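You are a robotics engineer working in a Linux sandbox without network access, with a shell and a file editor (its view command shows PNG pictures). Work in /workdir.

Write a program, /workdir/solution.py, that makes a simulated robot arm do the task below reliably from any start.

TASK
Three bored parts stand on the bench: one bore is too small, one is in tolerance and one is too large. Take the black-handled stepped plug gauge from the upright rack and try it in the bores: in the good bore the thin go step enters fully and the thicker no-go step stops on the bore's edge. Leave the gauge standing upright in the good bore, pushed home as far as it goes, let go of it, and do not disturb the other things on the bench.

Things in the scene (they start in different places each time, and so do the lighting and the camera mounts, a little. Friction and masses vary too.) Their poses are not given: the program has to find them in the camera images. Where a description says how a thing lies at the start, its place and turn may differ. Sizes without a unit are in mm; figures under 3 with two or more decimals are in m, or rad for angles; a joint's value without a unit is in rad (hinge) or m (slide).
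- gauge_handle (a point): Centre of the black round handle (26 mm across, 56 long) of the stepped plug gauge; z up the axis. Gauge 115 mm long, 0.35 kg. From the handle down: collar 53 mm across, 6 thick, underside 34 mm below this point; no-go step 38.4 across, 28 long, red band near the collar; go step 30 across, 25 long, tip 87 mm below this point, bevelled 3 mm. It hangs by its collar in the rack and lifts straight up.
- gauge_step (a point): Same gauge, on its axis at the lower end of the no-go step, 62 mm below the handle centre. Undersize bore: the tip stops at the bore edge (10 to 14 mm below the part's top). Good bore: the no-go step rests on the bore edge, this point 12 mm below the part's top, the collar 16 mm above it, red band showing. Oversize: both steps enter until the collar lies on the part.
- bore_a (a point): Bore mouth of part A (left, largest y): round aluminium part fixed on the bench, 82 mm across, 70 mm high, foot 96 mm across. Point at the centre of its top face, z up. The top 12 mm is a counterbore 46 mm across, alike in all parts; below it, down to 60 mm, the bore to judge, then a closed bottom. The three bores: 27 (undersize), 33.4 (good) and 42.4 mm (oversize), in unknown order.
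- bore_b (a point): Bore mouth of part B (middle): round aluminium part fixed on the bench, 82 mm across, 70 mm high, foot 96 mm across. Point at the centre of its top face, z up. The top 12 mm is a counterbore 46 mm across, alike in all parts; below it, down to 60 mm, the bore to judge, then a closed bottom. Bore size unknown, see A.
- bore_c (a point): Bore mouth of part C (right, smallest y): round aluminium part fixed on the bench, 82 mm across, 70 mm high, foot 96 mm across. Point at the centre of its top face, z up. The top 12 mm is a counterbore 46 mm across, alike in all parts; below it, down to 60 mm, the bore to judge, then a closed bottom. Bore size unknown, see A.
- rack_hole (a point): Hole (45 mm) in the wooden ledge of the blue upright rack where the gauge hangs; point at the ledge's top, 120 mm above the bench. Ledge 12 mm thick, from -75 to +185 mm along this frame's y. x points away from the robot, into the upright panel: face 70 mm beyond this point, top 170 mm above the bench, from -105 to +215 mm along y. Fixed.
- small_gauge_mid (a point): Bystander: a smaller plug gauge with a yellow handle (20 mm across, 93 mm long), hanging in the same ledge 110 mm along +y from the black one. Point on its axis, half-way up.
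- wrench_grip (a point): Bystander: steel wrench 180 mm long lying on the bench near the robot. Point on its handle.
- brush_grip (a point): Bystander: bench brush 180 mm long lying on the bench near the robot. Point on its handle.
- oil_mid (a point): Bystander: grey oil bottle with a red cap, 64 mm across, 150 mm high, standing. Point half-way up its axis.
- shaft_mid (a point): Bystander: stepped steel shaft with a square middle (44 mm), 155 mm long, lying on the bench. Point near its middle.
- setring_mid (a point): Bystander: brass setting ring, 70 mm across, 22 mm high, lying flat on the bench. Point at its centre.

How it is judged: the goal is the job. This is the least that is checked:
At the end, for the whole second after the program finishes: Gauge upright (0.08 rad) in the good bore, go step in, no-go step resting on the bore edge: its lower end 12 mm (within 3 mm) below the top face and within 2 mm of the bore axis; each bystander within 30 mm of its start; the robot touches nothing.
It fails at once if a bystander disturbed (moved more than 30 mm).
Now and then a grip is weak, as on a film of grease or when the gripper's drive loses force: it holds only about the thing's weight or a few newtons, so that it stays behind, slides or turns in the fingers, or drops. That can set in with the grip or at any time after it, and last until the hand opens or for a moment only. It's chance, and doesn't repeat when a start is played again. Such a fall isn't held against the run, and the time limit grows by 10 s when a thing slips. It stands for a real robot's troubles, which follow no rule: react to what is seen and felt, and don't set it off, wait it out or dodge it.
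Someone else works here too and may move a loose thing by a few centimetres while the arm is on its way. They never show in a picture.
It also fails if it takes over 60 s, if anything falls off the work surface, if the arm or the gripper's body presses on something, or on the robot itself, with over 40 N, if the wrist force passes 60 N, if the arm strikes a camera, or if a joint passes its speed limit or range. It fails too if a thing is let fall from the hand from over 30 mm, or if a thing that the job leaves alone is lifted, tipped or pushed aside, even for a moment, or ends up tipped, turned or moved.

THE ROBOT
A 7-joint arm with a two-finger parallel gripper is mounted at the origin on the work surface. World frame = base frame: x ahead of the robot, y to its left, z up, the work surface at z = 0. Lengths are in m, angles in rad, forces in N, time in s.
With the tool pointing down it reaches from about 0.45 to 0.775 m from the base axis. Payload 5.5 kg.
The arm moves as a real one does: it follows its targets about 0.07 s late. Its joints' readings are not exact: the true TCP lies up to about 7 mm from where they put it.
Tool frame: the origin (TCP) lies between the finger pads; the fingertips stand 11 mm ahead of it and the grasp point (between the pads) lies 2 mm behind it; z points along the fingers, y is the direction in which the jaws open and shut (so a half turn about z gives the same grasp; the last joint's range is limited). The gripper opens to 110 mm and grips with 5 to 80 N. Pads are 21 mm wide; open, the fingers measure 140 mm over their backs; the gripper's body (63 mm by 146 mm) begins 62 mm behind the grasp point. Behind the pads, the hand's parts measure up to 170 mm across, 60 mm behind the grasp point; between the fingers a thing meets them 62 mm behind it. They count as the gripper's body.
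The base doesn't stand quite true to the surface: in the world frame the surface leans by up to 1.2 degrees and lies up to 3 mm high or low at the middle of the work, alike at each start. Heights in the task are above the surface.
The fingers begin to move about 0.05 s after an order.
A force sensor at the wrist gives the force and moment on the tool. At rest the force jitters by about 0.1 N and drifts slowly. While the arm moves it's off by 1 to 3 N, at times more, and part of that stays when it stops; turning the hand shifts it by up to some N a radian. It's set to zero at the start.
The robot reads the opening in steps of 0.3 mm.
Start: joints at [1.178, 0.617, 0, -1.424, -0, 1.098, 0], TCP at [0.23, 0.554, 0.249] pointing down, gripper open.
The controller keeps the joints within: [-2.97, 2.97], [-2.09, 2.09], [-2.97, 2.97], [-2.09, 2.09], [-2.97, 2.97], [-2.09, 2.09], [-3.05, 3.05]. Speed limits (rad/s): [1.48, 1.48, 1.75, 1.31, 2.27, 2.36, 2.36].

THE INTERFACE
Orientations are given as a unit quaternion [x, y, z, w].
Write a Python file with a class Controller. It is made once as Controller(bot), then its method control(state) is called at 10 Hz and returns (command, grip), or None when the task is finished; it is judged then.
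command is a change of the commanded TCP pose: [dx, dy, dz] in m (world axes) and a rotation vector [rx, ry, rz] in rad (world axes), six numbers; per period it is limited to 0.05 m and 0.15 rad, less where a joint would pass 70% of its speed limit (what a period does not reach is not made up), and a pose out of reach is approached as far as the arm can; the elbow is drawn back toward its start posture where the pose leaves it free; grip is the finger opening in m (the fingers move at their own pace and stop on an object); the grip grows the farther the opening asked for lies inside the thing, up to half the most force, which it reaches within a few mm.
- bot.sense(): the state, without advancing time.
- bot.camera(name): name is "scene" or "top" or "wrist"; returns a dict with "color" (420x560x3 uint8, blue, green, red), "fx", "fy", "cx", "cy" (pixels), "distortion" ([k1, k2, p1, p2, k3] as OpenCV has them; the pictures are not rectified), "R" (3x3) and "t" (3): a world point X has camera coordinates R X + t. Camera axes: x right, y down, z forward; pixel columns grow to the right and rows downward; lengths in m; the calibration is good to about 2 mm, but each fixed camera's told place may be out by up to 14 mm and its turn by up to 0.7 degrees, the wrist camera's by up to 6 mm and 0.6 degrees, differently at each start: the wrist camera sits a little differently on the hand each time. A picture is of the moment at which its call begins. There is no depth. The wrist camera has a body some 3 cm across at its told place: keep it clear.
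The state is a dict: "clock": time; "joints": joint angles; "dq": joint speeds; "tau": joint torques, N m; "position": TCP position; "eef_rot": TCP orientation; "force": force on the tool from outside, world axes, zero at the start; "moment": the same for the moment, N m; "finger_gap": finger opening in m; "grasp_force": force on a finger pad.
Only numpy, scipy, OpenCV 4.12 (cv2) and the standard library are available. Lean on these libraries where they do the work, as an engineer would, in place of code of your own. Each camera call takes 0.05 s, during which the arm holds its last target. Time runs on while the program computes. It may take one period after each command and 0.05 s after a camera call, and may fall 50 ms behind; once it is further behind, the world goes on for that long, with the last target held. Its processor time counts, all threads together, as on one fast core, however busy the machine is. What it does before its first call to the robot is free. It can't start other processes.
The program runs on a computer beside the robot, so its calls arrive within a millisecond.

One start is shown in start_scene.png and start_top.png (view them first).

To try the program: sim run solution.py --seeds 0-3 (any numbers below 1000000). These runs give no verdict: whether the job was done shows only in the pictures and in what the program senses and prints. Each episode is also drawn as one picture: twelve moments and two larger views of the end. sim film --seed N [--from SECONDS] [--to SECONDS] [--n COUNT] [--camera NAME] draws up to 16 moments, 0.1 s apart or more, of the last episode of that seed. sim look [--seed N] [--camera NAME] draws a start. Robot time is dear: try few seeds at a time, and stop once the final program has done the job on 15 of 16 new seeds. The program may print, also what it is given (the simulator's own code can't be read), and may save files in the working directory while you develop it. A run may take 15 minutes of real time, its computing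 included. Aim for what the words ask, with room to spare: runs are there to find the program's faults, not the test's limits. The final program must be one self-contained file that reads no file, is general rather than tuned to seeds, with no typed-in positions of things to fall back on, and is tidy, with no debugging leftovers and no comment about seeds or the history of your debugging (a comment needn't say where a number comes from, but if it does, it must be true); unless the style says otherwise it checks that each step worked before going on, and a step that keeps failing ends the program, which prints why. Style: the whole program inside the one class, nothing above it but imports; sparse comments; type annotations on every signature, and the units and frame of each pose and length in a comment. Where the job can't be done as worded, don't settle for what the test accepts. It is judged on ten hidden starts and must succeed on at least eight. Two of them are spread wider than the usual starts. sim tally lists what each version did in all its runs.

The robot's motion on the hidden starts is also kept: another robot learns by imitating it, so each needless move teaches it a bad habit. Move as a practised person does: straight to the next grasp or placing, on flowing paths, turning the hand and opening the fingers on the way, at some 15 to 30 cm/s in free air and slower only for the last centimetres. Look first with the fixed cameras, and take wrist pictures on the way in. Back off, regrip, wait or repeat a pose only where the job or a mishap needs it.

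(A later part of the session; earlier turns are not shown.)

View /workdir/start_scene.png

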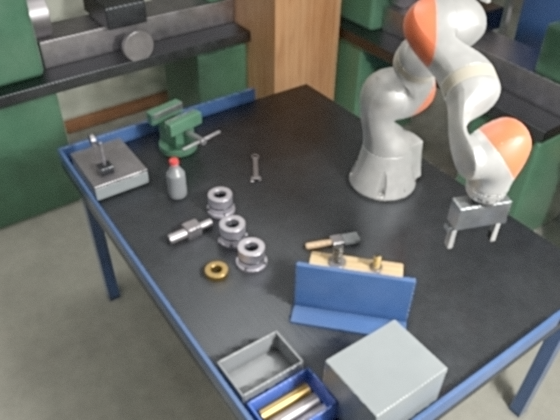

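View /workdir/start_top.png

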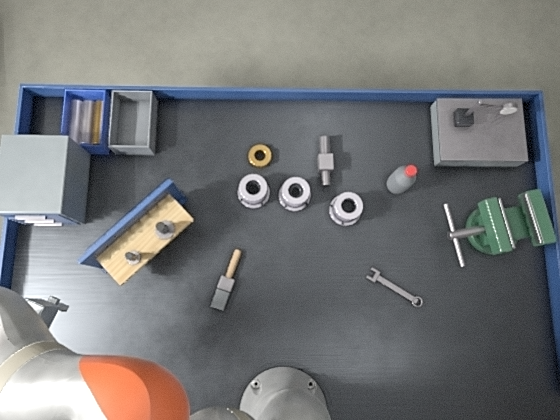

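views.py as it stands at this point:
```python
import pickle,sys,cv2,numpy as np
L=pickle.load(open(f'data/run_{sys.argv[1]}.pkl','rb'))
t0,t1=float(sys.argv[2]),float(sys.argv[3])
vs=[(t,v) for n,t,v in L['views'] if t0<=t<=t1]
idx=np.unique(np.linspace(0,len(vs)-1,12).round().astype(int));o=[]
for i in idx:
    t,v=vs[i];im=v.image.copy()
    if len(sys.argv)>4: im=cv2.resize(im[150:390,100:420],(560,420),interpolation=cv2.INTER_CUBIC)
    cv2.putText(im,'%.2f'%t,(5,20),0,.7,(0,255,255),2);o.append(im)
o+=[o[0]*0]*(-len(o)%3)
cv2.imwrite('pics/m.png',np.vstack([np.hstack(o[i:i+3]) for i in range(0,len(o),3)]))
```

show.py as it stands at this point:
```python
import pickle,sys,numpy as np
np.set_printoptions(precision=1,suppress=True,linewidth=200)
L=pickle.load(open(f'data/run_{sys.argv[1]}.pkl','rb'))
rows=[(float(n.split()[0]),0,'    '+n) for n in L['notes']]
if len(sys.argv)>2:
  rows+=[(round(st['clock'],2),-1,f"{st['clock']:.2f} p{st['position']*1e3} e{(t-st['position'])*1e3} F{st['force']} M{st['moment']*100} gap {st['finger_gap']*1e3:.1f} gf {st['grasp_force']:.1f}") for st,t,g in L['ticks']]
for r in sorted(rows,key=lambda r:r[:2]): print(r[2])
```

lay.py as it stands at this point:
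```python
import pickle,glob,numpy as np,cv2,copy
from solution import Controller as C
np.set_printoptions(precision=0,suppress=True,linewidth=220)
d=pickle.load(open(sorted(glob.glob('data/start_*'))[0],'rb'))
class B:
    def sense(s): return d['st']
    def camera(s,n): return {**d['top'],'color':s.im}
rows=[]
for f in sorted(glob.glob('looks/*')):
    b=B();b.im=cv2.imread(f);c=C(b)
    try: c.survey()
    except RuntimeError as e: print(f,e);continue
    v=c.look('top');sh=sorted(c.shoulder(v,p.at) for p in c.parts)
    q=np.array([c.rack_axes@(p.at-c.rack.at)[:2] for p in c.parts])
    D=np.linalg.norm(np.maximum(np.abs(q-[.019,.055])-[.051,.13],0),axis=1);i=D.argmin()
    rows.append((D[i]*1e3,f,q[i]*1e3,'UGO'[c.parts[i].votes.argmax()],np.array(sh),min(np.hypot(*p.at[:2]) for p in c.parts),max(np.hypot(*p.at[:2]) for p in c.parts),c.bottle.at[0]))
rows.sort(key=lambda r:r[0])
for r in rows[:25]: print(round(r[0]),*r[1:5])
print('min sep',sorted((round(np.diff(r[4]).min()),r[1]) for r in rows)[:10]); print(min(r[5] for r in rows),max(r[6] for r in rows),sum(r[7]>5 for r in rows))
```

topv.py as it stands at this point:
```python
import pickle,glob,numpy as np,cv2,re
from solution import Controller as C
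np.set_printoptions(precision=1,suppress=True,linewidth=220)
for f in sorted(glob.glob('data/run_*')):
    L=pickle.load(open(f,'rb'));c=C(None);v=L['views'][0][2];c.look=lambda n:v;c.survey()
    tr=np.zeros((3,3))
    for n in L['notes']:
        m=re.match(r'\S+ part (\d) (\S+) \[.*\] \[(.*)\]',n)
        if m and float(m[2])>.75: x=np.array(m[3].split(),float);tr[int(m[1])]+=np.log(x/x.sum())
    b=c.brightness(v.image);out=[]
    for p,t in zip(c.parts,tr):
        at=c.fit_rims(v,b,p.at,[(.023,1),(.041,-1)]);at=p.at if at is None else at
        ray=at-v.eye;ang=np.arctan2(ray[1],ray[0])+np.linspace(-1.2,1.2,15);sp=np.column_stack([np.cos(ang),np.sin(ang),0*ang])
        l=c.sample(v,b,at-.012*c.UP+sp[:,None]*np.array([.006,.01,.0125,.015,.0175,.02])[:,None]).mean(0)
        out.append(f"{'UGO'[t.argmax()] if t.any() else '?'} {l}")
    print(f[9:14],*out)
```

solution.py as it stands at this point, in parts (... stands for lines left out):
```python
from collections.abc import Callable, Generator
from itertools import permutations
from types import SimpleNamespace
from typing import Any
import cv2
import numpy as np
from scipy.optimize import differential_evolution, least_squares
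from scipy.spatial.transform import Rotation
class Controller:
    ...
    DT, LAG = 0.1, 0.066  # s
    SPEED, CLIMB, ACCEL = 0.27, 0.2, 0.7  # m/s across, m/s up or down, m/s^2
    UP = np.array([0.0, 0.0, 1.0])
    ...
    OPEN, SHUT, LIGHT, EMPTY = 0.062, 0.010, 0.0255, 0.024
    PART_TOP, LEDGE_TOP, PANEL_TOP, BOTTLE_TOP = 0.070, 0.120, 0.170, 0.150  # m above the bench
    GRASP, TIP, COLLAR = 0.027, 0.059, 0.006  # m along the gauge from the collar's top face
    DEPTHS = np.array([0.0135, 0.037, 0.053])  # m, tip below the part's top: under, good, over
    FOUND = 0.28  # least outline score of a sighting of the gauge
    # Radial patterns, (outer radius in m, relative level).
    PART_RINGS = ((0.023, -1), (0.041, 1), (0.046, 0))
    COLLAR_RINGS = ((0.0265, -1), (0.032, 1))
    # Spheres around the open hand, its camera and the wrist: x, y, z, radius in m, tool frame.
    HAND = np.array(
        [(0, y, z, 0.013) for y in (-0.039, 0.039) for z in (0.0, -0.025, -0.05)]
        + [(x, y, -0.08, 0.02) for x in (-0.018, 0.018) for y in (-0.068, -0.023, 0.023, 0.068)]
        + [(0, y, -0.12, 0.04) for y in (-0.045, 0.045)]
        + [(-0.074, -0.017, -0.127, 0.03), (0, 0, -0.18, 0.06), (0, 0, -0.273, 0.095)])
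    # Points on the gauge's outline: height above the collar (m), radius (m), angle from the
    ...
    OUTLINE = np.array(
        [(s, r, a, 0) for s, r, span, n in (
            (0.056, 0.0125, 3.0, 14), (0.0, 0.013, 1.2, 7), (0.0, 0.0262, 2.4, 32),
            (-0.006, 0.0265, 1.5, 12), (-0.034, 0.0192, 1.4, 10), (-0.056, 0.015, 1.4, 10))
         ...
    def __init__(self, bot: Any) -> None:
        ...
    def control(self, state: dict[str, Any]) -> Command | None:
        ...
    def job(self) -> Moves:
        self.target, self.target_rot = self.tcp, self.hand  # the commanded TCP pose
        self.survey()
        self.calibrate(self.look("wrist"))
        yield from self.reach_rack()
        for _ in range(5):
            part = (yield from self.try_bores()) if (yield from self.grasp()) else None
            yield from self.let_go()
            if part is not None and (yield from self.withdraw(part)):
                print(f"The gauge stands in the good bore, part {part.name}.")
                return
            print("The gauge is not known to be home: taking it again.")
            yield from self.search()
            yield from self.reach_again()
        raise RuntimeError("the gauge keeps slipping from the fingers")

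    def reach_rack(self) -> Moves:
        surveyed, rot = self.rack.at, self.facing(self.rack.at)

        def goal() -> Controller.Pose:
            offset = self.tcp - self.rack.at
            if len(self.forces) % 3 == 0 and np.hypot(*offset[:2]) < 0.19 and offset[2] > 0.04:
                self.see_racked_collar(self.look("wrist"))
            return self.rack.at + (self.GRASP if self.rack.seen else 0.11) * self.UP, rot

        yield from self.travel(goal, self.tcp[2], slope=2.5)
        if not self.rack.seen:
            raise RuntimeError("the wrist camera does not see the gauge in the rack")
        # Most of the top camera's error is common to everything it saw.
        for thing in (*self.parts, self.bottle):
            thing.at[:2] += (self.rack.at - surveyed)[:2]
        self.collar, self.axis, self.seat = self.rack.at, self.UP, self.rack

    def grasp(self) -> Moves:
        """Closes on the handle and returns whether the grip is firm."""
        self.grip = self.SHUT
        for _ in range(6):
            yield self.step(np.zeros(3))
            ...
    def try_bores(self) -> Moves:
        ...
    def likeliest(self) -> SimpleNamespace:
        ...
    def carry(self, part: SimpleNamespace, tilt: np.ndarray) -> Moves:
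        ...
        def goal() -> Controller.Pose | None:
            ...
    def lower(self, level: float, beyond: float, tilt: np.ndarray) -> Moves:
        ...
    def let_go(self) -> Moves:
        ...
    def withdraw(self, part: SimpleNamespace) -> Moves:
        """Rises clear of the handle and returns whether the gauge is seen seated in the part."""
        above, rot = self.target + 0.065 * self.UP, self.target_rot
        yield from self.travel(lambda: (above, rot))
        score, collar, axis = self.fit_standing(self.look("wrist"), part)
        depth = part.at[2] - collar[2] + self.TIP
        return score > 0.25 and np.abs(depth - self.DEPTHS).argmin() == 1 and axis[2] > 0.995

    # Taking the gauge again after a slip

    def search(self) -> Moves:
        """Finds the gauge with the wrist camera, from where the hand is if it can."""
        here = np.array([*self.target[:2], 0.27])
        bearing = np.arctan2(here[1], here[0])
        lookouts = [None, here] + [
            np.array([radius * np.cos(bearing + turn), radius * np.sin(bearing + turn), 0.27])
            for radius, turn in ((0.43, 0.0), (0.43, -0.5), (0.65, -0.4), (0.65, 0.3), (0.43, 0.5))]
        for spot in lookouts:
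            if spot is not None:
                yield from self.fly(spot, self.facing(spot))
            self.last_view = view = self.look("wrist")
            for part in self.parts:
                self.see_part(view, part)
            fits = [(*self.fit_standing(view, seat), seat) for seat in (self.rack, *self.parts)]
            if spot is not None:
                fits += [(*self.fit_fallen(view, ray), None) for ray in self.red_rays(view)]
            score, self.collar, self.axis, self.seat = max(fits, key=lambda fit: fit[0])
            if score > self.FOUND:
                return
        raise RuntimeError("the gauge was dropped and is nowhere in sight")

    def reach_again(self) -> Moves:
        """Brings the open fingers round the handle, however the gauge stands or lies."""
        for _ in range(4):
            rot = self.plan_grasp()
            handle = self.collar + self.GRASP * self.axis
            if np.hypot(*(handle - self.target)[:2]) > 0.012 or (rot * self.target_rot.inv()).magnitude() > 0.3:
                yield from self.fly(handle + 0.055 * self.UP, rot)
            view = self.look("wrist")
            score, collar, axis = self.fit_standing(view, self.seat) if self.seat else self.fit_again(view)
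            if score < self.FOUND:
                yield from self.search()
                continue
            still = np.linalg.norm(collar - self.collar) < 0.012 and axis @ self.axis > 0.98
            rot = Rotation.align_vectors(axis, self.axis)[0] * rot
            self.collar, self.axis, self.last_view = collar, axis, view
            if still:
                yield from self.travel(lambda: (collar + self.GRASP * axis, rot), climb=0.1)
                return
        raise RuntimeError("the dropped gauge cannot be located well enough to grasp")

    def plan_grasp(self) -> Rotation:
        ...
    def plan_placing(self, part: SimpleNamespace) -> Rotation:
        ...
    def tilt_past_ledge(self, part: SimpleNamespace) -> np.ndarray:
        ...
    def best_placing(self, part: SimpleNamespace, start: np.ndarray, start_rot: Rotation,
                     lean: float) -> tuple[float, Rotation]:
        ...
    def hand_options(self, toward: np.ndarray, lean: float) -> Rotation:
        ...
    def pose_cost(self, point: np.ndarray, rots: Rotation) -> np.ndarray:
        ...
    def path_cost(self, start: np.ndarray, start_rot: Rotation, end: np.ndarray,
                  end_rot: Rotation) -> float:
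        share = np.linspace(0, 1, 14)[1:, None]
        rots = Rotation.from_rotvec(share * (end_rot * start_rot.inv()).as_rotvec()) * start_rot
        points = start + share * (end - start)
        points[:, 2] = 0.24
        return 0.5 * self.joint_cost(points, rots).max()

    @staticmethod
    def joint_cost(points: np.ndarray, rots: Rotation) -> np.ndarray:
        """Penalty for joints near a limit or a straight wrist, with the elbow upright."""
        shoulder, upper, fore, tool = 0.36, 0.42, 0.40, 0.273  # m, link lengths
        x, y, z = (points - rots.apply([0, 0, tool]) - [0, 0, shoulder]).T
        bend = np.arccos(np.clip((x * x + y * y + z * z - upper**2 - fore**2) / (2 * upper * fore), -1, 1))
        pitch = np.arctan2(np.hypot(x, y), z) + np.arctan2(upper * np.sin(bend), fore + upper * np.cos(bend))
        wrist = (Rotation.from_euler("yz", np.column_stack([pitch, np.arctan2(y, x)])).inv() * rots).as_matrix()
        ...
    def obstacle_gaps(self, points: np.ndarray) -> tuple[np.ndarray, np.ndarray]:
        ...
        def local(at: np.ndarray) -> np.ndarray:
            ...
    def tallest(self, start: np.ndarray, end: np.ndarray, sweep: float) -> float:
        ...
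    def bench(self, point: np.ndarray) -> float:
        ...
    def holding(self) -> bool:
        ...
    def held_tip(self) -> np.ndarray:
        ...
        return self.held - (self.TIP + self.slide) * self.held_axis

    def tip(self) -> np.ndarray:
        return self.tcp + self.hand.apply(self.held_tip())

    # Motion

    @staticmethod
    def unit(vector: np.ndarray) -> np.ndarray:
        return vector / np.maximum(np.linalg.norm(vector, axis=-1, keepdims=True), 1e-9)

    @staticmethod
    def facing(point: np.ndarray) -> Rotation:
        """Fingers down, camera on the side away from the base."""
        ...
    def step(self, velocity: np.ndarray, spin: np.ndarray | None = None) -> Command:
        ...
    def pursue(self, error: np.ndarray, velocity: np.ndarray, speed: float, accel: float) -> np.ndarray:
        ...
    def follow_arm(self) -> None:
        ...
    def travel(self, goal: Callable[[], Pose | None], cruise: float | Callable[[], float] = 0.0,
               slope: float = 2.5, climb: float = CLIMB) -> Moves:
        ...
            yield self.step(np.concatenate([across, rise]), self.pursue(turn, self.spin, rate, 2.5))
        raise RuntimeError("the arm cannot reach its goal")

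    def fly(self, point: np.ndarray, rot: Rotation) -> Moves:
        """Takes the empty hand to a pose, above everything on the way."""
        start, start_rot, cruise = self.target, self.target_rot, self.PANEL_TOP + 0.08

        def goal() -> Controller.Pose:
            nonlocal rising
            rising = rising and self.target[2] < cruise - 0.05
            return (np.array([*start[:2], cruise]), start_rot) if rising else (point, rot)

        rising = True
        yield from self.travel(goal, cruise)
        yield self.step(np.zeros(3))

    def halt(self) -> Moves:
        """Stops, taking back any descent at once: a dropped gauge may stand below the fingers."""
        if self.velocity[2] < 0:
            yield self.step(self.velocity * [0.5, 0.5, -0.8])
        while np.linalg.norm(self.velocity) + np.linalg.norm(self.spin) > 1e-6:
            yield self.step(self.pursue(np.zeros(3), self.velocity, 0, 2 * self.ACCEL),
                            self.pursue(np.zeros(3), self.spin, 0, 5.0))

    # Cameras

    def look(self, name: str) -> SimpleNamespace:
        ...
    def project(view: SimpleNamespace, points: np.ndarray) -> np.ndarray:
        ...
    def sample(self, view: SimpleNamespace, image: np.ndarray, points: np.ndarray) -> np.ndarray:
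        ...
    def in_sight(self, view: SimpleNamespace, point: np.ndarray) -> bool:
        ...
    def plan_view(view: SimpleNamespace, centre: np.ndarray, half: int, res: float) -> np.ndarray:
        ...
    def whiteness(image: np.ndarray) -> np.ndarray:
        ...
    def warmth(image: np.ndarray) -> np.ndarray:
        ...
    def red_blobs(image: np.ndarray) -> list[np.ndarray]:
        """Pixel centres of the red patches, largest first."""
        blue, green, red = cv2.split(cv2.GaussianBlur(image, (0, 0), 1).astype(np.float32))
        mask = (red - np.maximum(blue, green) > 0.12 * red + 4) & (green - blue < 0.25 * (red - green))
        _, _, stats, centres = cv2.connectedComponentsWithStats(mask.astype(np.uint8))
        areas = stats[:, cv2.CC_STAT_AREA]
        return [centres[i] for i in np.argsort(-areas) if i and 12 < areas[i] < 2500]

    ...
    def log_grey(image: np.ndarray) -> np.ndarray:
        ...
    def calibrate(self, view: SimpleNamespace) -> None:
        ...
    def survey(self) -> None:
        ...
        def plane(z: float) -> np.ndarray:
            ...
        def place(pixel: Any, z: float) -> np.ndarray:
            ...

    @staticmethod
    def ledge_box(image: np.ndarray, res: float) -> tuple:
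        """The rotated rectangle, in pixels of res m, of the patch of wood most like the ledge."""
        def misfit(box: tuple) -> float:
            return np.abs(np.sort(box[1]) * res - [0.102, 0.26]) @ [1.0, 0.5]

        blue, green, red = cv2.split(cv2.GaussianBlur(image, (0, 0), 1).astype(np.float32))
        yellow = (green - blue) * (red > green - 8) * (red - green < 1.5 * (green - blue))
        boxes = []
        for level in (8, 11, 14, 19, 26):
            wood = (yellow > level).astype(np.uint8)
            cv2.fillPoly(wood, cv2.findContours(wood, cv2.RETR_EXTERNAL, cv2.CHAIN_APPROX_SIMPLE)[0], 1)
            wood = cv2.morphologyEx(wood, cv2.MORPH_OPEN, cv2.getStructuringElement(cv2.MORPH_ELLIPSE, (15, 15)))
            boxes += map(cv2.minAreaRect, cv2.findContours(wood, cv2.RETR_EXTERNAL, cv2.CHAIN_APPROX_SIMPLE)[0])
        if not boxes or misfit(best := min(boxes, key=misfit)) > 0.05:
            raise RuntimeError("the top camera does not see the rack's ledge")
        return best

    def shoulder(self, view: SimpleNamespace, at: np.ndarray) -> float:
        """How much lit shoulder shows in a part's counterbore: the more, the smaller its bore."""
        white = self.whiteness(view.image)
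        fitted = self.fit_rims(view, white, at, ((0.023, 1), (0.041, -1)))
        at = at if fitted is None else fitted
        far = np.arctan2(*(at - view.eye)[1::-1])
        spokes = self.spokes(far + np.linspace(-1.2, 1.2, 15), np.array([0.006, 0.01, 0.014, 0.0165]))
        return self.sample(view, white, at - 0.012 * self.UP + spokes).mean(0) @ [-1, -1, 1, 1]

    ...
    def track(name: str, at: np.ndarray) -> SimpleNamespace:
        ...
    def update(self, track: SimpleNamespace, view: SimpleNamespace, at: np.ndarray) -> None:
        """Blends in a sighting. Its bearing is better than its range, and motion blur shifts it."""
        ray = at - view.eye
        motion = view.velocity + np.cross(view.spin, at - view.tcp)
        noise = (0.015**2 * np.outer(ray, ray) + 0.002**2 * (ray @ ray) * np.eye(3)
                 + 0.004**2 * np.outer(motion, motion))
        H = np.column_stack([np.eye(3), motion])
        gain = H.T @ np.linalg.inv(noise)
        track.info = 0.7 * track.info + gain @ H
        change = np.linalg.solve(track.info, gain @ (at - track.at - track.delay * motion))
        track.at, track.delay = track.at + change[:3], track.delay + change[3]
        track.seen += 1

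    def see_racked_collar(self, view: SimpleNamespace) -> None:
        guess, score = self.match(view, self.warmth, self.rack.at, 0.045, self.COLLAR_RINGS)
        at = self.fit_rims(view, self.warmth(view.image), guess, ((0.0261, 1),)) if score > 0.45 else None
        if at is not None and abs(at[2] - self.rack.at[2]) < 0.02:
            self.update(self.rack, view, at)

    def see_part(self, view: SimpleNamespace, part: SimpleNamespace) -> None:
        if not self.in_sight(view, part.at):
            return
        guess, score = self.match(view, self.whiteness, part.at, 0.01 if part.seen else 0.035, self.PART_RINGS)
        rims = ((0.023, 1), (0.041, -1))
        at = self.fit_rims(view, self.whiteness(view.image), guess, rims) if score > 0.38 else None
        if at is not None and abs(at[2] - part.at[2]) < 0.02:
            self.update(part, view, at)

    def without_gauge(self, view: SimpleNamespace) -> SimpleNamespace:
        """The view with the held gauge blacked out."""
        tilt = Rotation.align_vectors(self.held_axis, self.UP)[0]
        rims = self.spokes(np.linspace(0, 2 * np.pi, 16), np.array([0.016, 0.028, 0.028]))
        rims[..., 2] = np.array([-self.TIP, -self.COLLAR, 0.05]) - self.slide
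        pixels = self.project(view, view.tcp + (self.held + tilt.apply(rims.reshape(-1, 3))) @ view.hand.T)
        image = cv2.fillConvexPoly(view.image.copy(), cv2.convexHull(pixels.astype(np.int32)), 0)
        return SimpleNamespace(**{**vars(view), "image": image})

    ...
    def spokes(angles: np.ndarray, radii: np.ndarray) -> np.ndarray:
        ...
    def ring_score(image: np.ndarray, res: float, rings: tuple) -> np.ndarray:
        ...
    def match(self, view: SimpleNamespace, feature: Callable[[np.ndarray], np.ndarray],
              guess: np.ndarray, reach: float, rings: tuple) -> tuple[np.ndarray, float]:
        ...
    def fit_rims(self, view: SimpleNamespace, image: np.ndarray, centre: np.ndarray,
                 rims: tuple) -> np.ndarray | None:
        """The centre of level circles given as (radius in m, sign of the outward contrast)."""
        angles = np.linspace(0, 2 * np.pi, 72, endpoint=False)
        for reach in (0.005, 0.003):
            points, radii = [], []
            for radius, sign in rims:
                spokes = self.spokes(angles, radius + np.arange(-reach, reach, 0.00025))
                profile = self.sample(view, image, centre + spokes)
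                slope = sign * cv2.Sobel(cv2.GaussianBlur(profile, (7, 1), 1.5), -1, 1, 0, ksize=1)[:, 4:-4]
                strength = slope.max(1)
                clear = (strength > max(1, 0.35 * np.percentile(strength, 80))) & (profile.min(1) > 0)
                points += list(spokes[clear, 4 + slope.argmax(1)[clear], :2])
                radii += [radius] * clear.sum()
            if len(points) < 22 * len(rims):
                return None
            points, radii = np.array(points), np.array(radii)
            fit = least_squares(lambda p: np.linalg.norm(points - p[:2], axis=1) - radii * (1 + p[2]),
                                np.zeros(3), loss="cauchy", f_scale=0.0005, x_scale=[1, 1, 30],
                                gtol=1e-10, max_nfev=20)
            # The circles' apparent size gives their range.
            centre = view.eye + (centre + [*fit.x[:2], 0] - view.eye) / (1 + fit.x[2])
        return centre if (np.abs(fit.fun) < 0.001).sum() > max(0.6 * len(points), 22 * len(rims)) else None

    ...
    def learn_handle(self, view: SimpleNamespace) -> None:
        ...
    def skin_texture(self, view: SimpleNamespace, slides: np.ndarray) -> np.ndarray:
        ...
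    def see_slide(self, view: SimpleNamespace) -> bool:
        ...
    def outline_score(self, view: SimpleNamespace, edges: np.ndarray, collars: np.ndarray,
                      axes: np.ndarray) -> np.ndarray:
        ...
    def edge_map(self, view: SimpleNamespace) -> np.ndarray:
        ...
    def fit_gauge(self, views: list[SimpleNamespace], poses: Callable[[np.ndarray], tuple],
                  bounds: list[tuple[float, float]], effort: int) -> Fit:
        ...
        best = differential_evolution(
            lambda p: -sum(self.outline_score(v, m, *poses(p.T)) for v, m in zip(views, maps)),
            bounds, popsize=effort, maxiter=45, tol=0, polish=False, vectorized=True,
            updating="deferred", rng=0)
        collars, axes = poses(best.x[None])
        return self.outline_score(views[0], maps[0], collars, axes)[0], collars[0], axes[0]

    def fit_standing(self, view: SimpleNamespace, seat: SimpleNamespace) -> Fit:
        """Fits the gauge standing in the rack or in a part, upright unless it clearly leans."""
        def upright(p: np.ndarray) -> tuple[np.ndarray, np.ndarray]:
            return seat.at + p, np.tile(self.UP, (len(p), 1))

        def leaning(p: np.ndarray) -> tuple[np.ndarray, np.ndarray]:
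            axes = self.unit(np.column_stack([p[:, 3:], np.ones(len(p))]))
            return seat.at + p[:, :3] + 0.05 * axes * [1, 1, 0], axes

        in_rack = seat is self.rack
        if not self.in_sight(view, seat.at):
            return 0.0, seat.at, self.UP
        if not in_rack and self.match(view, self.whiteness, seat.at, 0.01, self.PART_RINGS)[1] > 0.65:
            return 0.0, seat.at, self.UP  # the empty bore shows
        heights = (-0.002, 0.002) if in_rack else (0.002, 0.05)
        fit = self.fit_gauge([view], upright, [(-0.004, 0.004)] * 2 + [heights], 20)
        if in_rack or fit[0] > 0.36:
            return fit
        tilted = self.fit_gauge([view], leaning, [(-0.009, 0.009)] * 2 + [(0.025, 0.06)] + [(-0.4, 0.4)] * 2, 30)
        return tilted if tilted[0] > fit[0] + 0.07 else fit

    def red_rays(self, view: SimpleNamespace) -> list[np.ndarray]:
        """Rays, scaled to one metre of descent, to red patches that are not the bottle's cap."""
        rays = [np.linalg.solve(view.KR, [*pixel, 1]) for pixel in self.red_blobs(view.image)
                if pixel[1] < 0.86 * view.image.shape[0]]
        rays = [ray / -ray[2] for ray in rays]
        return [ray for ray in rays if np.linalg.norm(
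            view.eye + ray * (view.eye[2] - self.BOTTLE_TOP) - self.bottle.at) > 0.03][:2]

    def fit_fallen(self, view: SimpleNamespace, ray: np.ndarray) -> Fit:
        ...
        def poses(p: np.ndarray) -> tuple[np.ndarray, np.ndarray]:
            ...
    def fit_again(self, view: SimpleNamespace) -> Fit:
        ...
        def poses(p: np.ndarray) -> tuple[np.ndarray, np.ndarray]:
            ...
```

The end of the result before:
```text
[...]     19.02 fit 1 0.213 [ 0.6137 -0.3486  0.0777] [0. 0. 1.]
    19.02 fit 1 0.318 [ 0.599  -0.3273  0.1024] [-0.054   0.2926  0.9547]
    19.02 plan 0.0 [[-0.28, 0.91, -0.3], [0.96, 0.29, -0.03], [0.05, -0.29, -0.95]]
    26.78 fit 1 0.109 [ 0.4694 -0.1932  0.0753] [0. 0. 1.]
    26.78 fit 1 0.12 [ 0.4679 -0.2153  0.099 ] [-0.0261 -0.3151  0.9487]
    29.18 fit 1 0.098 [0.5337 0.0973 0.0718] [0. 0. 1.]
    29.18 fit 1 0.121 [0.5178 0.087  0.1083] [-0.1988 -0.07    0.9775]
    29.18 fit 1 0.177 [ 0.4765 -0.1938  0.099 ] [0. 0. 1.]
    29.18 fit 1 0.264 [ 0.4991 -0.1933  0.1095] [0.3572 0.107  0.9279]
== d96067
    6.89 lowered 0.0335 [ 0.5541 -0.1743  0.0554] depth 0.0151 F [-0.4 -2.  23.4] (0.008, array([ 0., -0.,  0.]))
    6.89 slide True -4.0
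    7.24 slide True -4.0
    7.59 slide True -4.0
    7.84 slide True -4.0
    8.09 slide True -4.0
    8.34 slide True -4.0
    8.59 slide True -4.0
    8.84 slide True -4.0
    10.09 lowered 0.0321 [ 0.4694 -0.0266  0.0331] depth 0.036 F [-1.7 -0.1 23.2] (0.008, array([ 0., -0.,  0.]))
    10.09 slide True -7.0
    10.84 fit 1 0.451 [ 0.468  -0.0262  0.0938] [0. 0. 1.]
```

```bash
cd /workdir; python views.py d11217 3 40
```

View /workdir/pics/m.png

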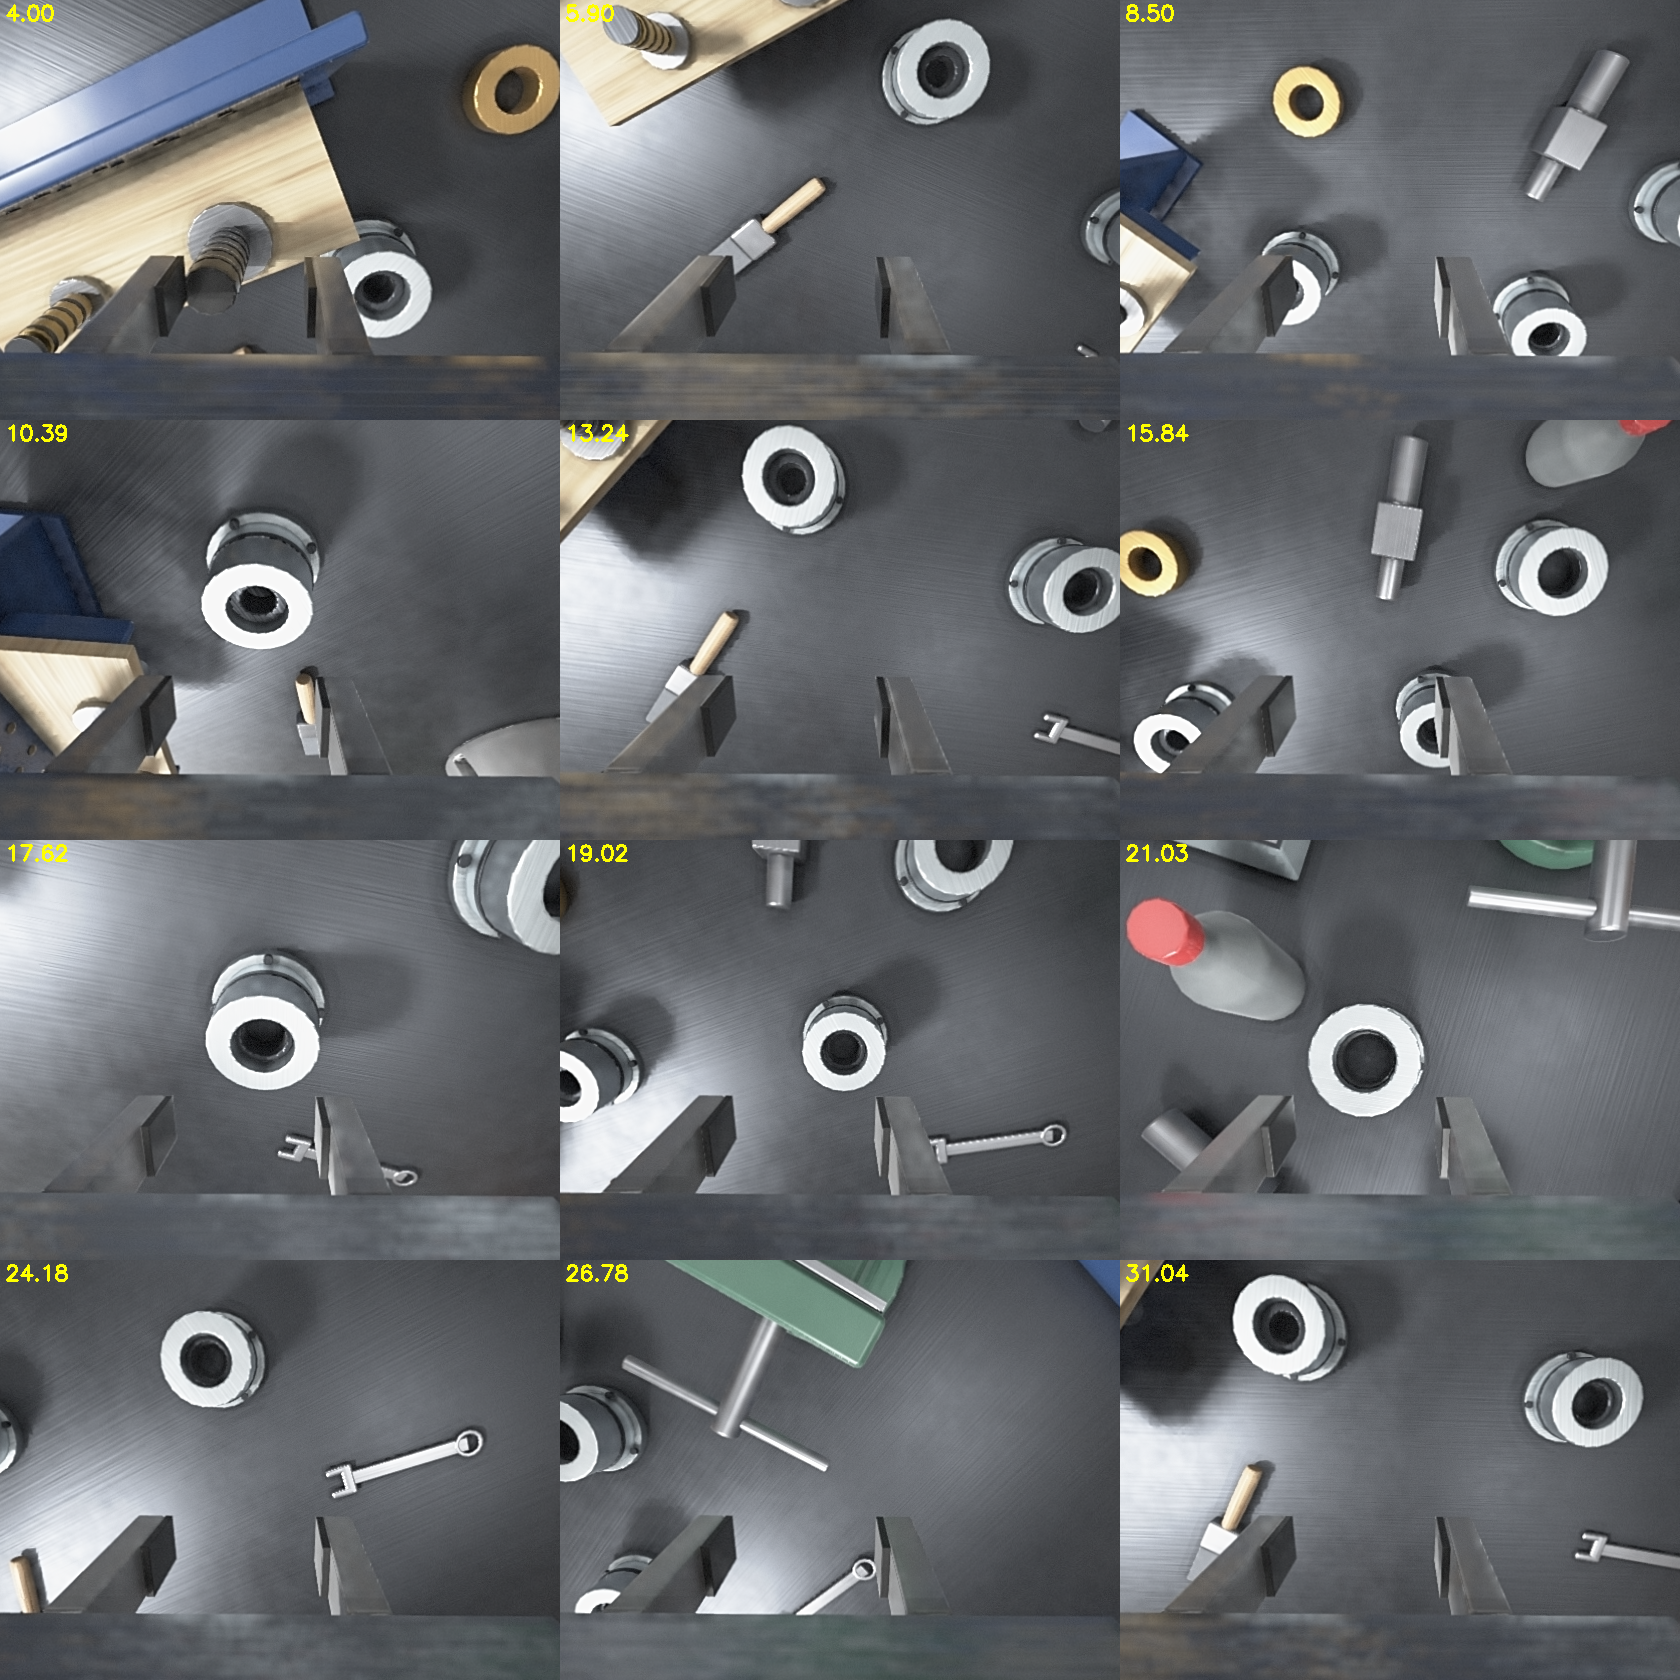

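```bash
cd /workdir; python show.py d11217 1 | awk '$1<4.2' | cut -c1-170; python views.py d11217 0.5 3.9
```

View /workdir/pics/m.png

```text
0.00 p[229.7 554.3 248.5] e[ 4.8 -5.1  0. ] F[0. 0. 0.] M[-0.7  0.2 -0.1] gap 110.5 gf 0.0
    0.00 survey [([0.514, 0.116, 0.07], 'G'), ([0.456, -0.174, 0.07], 'U'), ([0.594, -0.324, 0.07], 'O')] [0.5277 0.2408 0.126 ] [ 0.7003 -0.3578  0.15  ]
0.20 p[231.3 552.5 248.5] e[ 12.9 -13.4   0. ] F[-1.4  1.1 -0.4] M[ 5.3  6.7 -0.3] gap 101.3 gf 0.0
0.30 p[237.7 545.9 248.5] e[ 20.9 -22.    0. ] F[-0.   0.2 -0.2] M[4.7 5.1 0.6] gap 70.0 gf 0.0
0.40 p[248.9 534.1 248.5] e[ 28.3 -29.8   0. ] F[ 2.8  0.9 -1. ] M[ 4.3  4.7 -0.5] gap 62.9 gf 0.0
0.50 p[264.8 517.5 248.5] e[ 31.  -32.8   0. ] F[-0.1  1.1  0.1] M[ 3.9  4.4 -1.2] gap 62.0 gf 0.0
0.60 p[283.5 498.  248.5] e[ 31.  -32.8  -0. ] F[1.1 0.2 0.6] M[ 0.6  0.9 -0.7] gap 62.0 gf 0.0
0.70 p[302.1 478.4 248.5] e[ 30.9 -32.8  -0. ] F[ 2.2 -0.3  0.3] M[ 0.5  0.4 -0.7] gap 62.0 gf 0.0
0.80 p[320.7 458.8 248.5] e[ 30.9 -32.8  -0. ] F[ 2.   0.1 -0.4] M[ 0.9 -0.4 -0.5] gap 62.0 gf 0.0
0.90 p[339.3 439.3 248.5] e[ 30.9 -32.8  -0. ] F[ 0.4  0.6 -0.3] M[ 0.3 -0.6 -1. ] gap 62.0 gf 0.0
1.00 p[357.9 419.7 248.5] e[ 30.9 -32.8  -0. ] F[ 1.4 -1.1  1. ] M[-0.1  0.2 -1.2] gap 62.0 gf 0.0
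1.10 p[376.5 400.2 248.5] e[ 30.9 -32.9  -0. ] F[-0.8  1.2  2.2] M[ 0.6  0.  -0.2] gap 62.0 gf 0.0
1.20 p[395.1 380.6 248.5] e[ 30.9 -32.8  -0. ] F[ 1.5 -0.4 -0.7] M[-0.1  0.9 -1.5] gap 62.0 gf 0.0
1.30 p[413.7 361.  248.5] e[ 30.9 -32.8  -0. ] F[-0.9 -2.6  0.9] M[ 1.8  0.4 -1. ] gap 62.0 gf 0.0
1.40 p[432.3 341.5 248.5] e[ 30.9 -32.8  -0. ] F[-1.6 -0.7 -0. ] M[ 0.2  0.6 -0.3] gap 62.0 gf 0.0
1.50 p[450.9 321.9 248.5] e[ 32.2 -31.6  -0. ] F[-0.6  0.2 -0.8] M[ 0.9  0.2 -1.3] gap 62.0 gf 0.0
    1.50 see rack [0.5472 0.2306 0.1224] -> [0.547  0.2311 0.123 ]
1.65 p[470.4 302.3 248.5] e[ 32.5 -30.3  -0. ] F[-2.3  2.3 -0.1] M[17.8 16.8 -0.2] gap 62.0 gf 0.0
1.75 p[489.6 284.6 248.6] e[ 30.4 -28.5  -0. ] F[ 0.9  1.4 -0.8] M[ 0.2  0.1 -0.9] gap 62.0 gf 0.0
1.85 p[508.6 266.9 248.5] e[ 24.5 -22.6  -6.2] F[ 2.3 -1.8 -0.7] M[-1.9 -2.2 -0.8] gap 62.0 gf 0.0
    1.85 see rack [0.5475 0.2315 0.1243] -> [0.5467 0.232  0.1235]
2.00 p[524.9 251.9 246.3] e[ 17.  -15.7 -17.2] F[-2.1  0.6  0.8] M[10.5 10.  -1.9] gap 62.0 gf 0.0
2.10 p[536.1 241.9 237.9] e[ 10.6  -9.8 -28.8] F[-0.1 -0.   2.2] M[-4.8 -4.  -1. ] gap 62.0 gf 0.0
2.20 p[543.7 235.  222.5] e[  3.2  -2.7 -33.4] F[2.5 0.1 0.1] M[-4.1 -3.9 -1.3] gap 62.0 gf 0.0
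    2.20 see rack [0.5477 0.2323 0.1255] -> [0.5468 0.2323 0.1244]
2.35 p[547.  232.  201.9] e[ -0.1   0.3 -30.8] F[2.  0.6 1.7] M[ 0.3 -1.5 -1.7] gap 62.0 gf 0.0
2.45 p[547.  232.3 183.3] e[ -0.1  -0.  -24.6] F[-0.4  1.2  0.3] M[-0.4  1.2 -2.1] gap 62.0 gf 0.0
2.55 p[546.8 232.3 167.1] e[  6.   -3.7 -13.9] F[ 1.3 -0.1  0.9] M[-0.   2.4 -2.4] gap 62.0 gf 0.0
    2.55 see rack [0.5164 0.1947 0.1207] -> [0.5627 0.2222 0.1694]
2.70 p[548.8 231.1 156.6] e[11.7 -7.4 -1.8] F[-1.5  1.   1.9] M[ 4.9  5.9 -1.8] gap 62.0 gf 0.0
2.80 p[555.2 227.  153.9] e[ 7.6 -4.7  9.5] F[ 0.3  0.7 -1.1] M[ 0.6  2.8 -0.2] gap 62.0 gf 0.0
2.90 p[561.  223.1 157.6] e[ 1.8 -0.9 21.3] F[ 0.8 -0.5 -0.8] M[-5.2 -5.  -1.5] gap 62.0 gf 0.0
3.00 p[562.6 222.1 168.5] e[ 0.2  0.1 22.1] F[ 1.6  0.1 -1. ] M[-2.4 -1.5 -1.3] gap 62.0 gf 0.0
3.10 p[562.8 222.3 182.6] e[-0.1 -0.  13.8] F[1.1 2.5 0.8] M[-1.2  0.1 -1.9] gap 62.0 gf 0.0
3.20 p[562.9 222.3 192.4] e[-0.2 -0.1  4. ] F[-0.5  1.2  1.2] M[ 0.2  0.1 -1.5] gap 62.0 gf 0.0
3.30 p[562.9 222.3 196.4] e[-0.2 -0.1  0. ] F[ 0.6 -0.1  0.6] M[-0.4  0.4 -1.9] gap 52.8 gf 0.0
3.40 p[562.8 222.3 196.4] e[-0.  -0.  -0.1] F[ 0.4 -0.3  0. ] M[-0.   2.1 -1.8] gap 19.6 gf 0.0
3.50 p[562.7 222.2 196.4] e[-0. -0. -0.] F[ 0.5 -0.   0.1] M[ 0.2  1.8 -1. ] gap 11.1 gf 0.0
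3.60 p[562.7 222.2 196.4] e[-0.  0. -0.] F[ 0.5 -0.1  0. ] M[ 1.2  0.9 -1.5] gap 10.1 gf 0.0
3.70 p[562.7 222.2 196.4] e[-0. -0. -0.] F[ 0.4 -0.1  0.1] M[ 0.4  0.9 -2. ] gap 10.1 gf 0.0
3.80 p[562.7 222.2 196.4] e[-0.  0.  0.] F[ 0.4 -0.2  0.2] M[ 1.5  1.5 -1.5] gap 10.1 gf 0.0
3.90 p[562.7 222.2 196.4] e[ 0. -0.  0.] F[ 0.6 -0.1 -0. ] M[ 0.   1.5 -1.1] gap 19.0 gf 0.0
4.00 p[562.7 222.2 196.4] e[-0.  0.  7.] F[ 0.5 -0.1  0. ] M[-0.3  1.5 -2. ] gap 52.2 gf 0.0
    4.00 see A [0.5325 0.0999 0.0699] -> [0.5325 0.1    0.07  ]
    4.00 fit 1 0.14 [0.5609 0.226  0.1698] [0. 0. 1.]
4.15 p[562.6 222.2 198.8] e[ 0.1  0.  18.6] F[ 0.5 -0.1 -1.9] M[-0.7  1.2 -1.4] gap 61.7 gf 0.0
```

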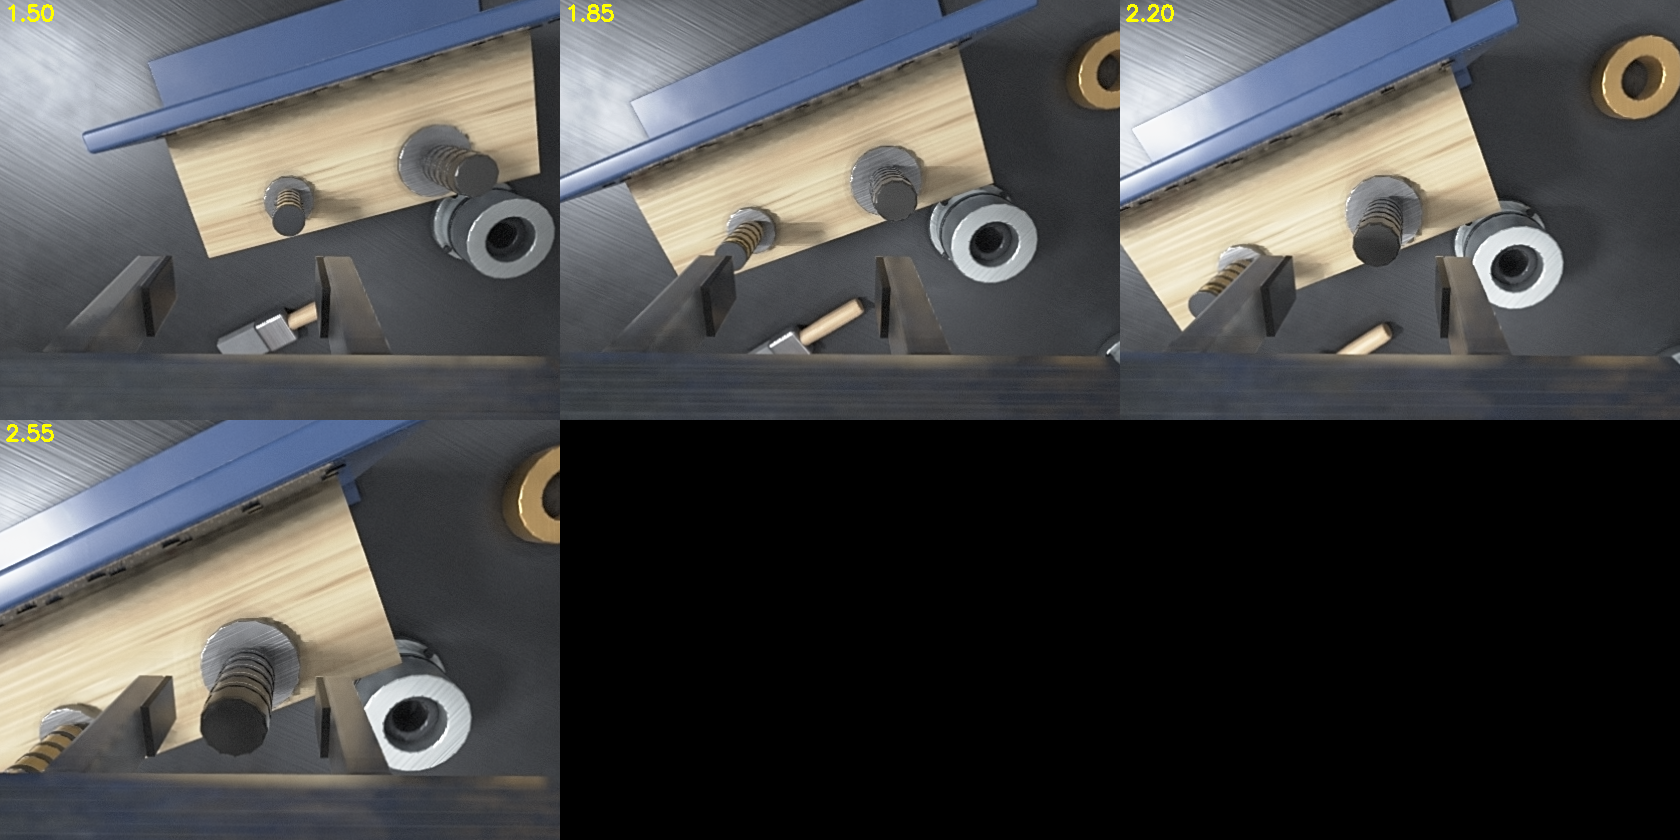

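```bash
cd /workdir; python - <<'E'
s=open('solution.py').read()
def rep(a,b):
    global s
    assert s.count(a)==1,a
    s=s.replace(a,b)
def span(a,b,new):
    global s
    i=s.index(a);j=s.index(b,i);s=s[:i]+new+s[j:]
span("        def goal() -> Controller.Pose:\n            offset","        # Most of the top",'''        def goal() -> Controller.Pose:
            offset = self.tcp - self.rack.at
            if len(self.forces) % 3 == 0 and np.hypot(*offset[:2]) < 0.2 and offset[2] > 0.045:
                self.see_racked_collar(self.look("wrist"))
            return self.rack.at + (self.GRASP if self.rack.seen > 1 else 0.11) * self.UP, rot

        for _ in range(9):
            yield from self.travel(goal, self.target[2])
            if self.rack.seen > 1:
                break
            yield self.step(np.zeros(3))
        else:
            raise RuntimeError("the wrist camera does not see the gauge in the rack")
''')
rep('''        H = np.column_stack([np.eye(3), motion])
''','''        surprise = at - track.at - track.delay * motion
        if abs(surprise[2]) > 0.02 or (track.seen > 1 and np.hypot(*surprise[:2]) > 0.012):
            return
        if track.seen == 1 and np.hypot(*surprise[:2]) > 0.012:
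            track.info, track.seen = self.track(track.name, at).info, 0  # no agreement yet: start afresh
        H = np.column_stack([np.eye(3), motion])
''')
rep("gain @ (at - track.at - track.delay * motion))","gain @ surprise)")
span("    def see_racked_collar(","    def without_gauge(",'''    def see_racked_collar(self, view: SimpleNamespace) -> None:
        reach = 0.01 if self.rack.seen > 1 else 0.045
        guess, score = self.match(view, self.yellowness, self.rack.at, reach, self.COLLAR_RINGS)
        at = self.fit_rims(view, self.warmth(view.image), guess, self.COLLAR_RIMS) if score > 0.4 else None
        if at is not None:
            self.update(self.rack, view, at)

    def see_part(self, view: SimpleNamespace, part: SimpleNamespace) -> None:
        if not self.in_sight(view, part.at):
            return
        reach = 0.01 if part.seen > 1 else 0.035
        guess, score = self.match(view, self.whiteness, part.at, reach, self.PART_RINGS)
        at = self.fit_rims(view, self.whiteness(view.image), guess, self.PART_RIMS) if score > 0.38 else None
        if at is not None:
            self.update(part, view, at)

''')
rep("self.fit_rims(view, white, at, ((0.023, 1), (0.041, -1)))","self.fit_rims(view, white, at, self.PART_RIMS)")
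rep("    # Spheres around","""    # Circular edges, (radius in m, sign of the contrast going outward).
    PART_RIMS = ((0.023, 1), (0.041, -1))
    COLLAR_RIMS = ((0.0261, 1),)
    # Spheres around""")
rep('''        """The centre of level circles given as (radius in m, sign of the outward contrast)."""''','''        """The common centre of level circular edges, refined from a guess."""''')
rep('''    @staticmethod
    def warmth(''','''    @staticmethod
    def yellowness(image: np.ndarray) -> np.ndarray:
        blue, green, red = cv2.split(image.astype(np.float32))
        return np.maximum(green - blue, 0) * (red > green - 8) * (red - green < 1.5 * (green - blue))

    @staticmethod
    def warmth(''')
rep('''    @staticmethod
    def ledge_box(image''','''    def ledge_box(self, image''')
span("        blue, green, red = cv2.split(cv2.GaussianBlur(image, (0, 0), 1).astype(np.float32))\n        yellow","        boxes = []","        yellow = self.yellowness(cv2.GaussianBlur(image, (0, 0), 1))\n")
span('''        score, collar, axis = self.fit_standing(self.look("wrist"), part)''',"    # Taking the gauge again",'''        height = self.TIP - self.DEPTHS[1]
        return self.fit_upright(self.look("wrist"), part, height - 0.005, height + 0.005)[0] > 0.25

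''')
span("    def fit_standing(","    def red_rays(",'''    def fit_upright(self, view: SimpleNamespace, seat: SimpleNamespace, low: float, high: float) -> Fit:
        """Fits the gauge upright in the rack or a part, its collar low to high (m) above seat.at."""
        empty = (seat is not self.rack
                 and self.match(view, self.whiteness, seat.at, 0.01, self.PART_RINGS)[1] > 0.65)
        if empty or not self.in_sight(view, seat.at):
            return 0.0, seat.at, self.UP
        return self.fit_gauge([view], lambda p: (seat.at + p, np.tile(self.UP, (len(p), 1))),
                              [(-0.004, 0.004)] * 2 + [(low, high)], 20)

    def fit_standing(self, view: SimpleNamespace, seat: SimpleNamespace) -> Fit:
        """Fits the gauge in the rack or a part, upright unless it is in plain view and leans."""
        def leaning(p: np.ndarray) -> tuple[np.ndarray, np.ndarray]:
            axes = self.unit(np.column_stack([p[:, 3:], np.ones(len(p))]))
            return seat.at + p[:, :3] + 0.05 * axes * [1, 1, 0], axes

        if seat is self.rack:
            return self.fit_upright(view, seat, -0.002, 0.002)
        fit = self.fit_upright(view, seat, 0.004, 0.05)
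        u, v = self.project(view, seat.at) / view.image.shape[1::-1]
        if not (0 < fit[0] < 0.36 and 0.2 < u < 0.8 and 0.15 < v < 0.55):
            return fit
        bounds = [(-0.009, 0.009)] * 2 + [(0.025, 0.06)] + [(-0.4, 0.4)] * 2
        tilted = self.fit_gauge([view], leaning, bounds, 30)
        return tilted if tilted[0] > fit[0] + 0.07 else fit

''')
rep("here = np.array([*self.target[:2], 0.27])","here = np.array([*self.lost_at[:2], 0.27])")
rep("            yield from self.search()\n            yield from self.reach_again()","            self.lost_at = self.target\n            yield from self.search()\n            yield from self.reach_again()")
open('solution.py','w').write(s)
E
cat > off3.py <<'E'
import pickle,glob,numpy as np
from solution import Controller as C
np.set_printoptions(precision=1,suppress=True,linewidth=220)
for f in sorted(glob.glob('data/run_*')):
    L=pickle.load(open(f,'rb'));c=C(None);v=L['views'][0][2];c.look=lambda n:v;c.survey();out=[];top=c.rack.at
    for n,t,v in L['views'][2:]:
        if v.gap<.05 or t>3: break
        if not hasattr(v,'spin'): v.velocity=v.spin=np.zeros(3)
        g,s=c.match(v,c.yellowness,top,.045,c.COLLAR_RINGS);n0=c.rack.seen;c.see_racked_collar(v);out.append('%.2f/%d/%d'%(s,np.linalg.norm((g-c.rack.at)[:2])*1e3,c.rack.seen-n0))
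    print(f[9:-4],(c.rack.at-top)*1e3,*out)
E
python off3.py; python lay.py | head -3
```

```text
01012 [-7.  -0.  -2.9] 0.75/3/1 0.77/2/1 0.75/1/1 0.77/1/1 0.78/1/1 0.77/2/1
04334 [ 1.2 12.7 -1.9] 0.70/3/1 0.71/2/1 0.76/1/1 0.75/0/1 0.70/0/1
09652 [2.2 7.6 0.5] 0.79/0/1 0.81/1/1 0.83/0/1 0.81/1/1 0.79/0/1
11430 [11.9  4.9 -1.3] 0.67/1/1 0.71/1/1 0.76/0/1 0.78/1/1 0.77/1/1 0.74/2/1
15350 [ 4.7  2.8 -2. ] 0.70/2/1 0.72/1/1 0.78/0/1 0.75/0/1 0.71/1/1
68403 [ 7.5  4.2 -2.2] 0.62/3/1 0.67/2/1 0.73/0/1 0.76/0/1 0.70/0/1 0.67/1/1
73706 [ 15.9 -16.1  -1.4] 0.67/1/1 0.66/1/1 0.71/1/1 0.73/1/1 0.70/1/1 0.69/2/1
76403 [13.3  3.9 -1.9] 0.66/2/1 0.71/2/1 0.77/0/1 0.79/0/1 0.74/0/1 0.71/0/1
80548 [21.6  1.6  1.7] 0.56/1/1 0.69/1/1 0.72/1/1 0.75/0/1 0.72/0/1 0.69/0/1
87748 [ 8.3  4.6 -1.6] 0.67/0/1 0.72/0/1 0.78/1/1 0.77/0/1 0.73/0/1
92240 [-9.6 -1.4 -1.2] 0.70/2/1 0.70/1/1 0.75/1/1 0.73/1/1 0.68/0/1
93346 [-7.  -3.3  0.6] 0.67/0/1 0.69/0/1 0.74/0/1 0.72/0/1 0.69/0/1
a07851 [ 9.8 -8.4 -2.1] 0.70/0/1 0.71/0/1 0.78/1/1 0.75/1/1
a12116 [-9.9 -7.9 -0.3] 0.57/0/1 0.69/0/1 0.70/0/1 0.62/0/1
a89742 [ 5.  -3.9 -0.3] 0.69/0/1 0.70/1/1 0.76/0/1 0.71/1/1
a93193 [ 2.4 -5.6 -2.3] 0.63/2/1 0.67/1/1 0.73/1/1 0.67/1/1
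b00724 [ 3.7 -3.2 -2.1] 0.62/0/1 0.69/2/1 0.75/2/1 0.70/1/1 0.70/2/1
b15406 [-4.1 -9.8 -4.9] 0.67/4/1 0.73/2/1 0.64/3/1 0.62/2/1
b82946 [12.8 13.8  0.1] 0.63/1/1 0.75/0/1 0.77/0/1 0.67/1/1
c09452 [-10.7 -10.   -1.5] 0.73/2/1 0.76/0/1 0.71/0/1 0.70/0/1
c10537 [ 4.2 13.9 -1.8] 0.68/2/1 0.75/0/1 0.75/0/1 0.70/0/1
c76897 [ 8.3  5.5 -0.7] 0.73/2/1 0.73/1/1 0.77/0/1 0.75/0/1
c83079 [20.3  6.3 -0. ] 0.69/1/1 0.72/1/1 0.75/1/1 0.70/0/1
c96067 [ 17.9 -13.7   0.4] 0.69/1/1 0.78/0/1 0.72/0/1 0.68/0/1
c99547 [ 1.5  9.  -2.2] 0.72/3/1 0.74/1/1 0.79/1/1 0.73/1/1
d11217 [19.3 -8.4 -1.5] 0.69/1/1 0.77/1/1 0.71/1/1 0.67/2/1
d83079 [20.3  6.3  0. ] 0.69/1/1 0.72/1/1 0.75/1/1 0.70/0/1
d85052 [31.5  1.3 -1.7] 0.73/1/1 0.74/1/1 0.77/1/1 0.74/1/1
d96067 [ 17.9 -13.7   0.3] 0.69/1/1 0.78/0/1 0.73/0/1 0.68/0/1
35 looks/152.png [ -19. -110.] G [-28.  44.  70.]
49 looks/127.png [-81. -40.] U [-18.  13.  17.]
49 looks/190.png [-81. -35.] G [-25.   6.  22.]
```

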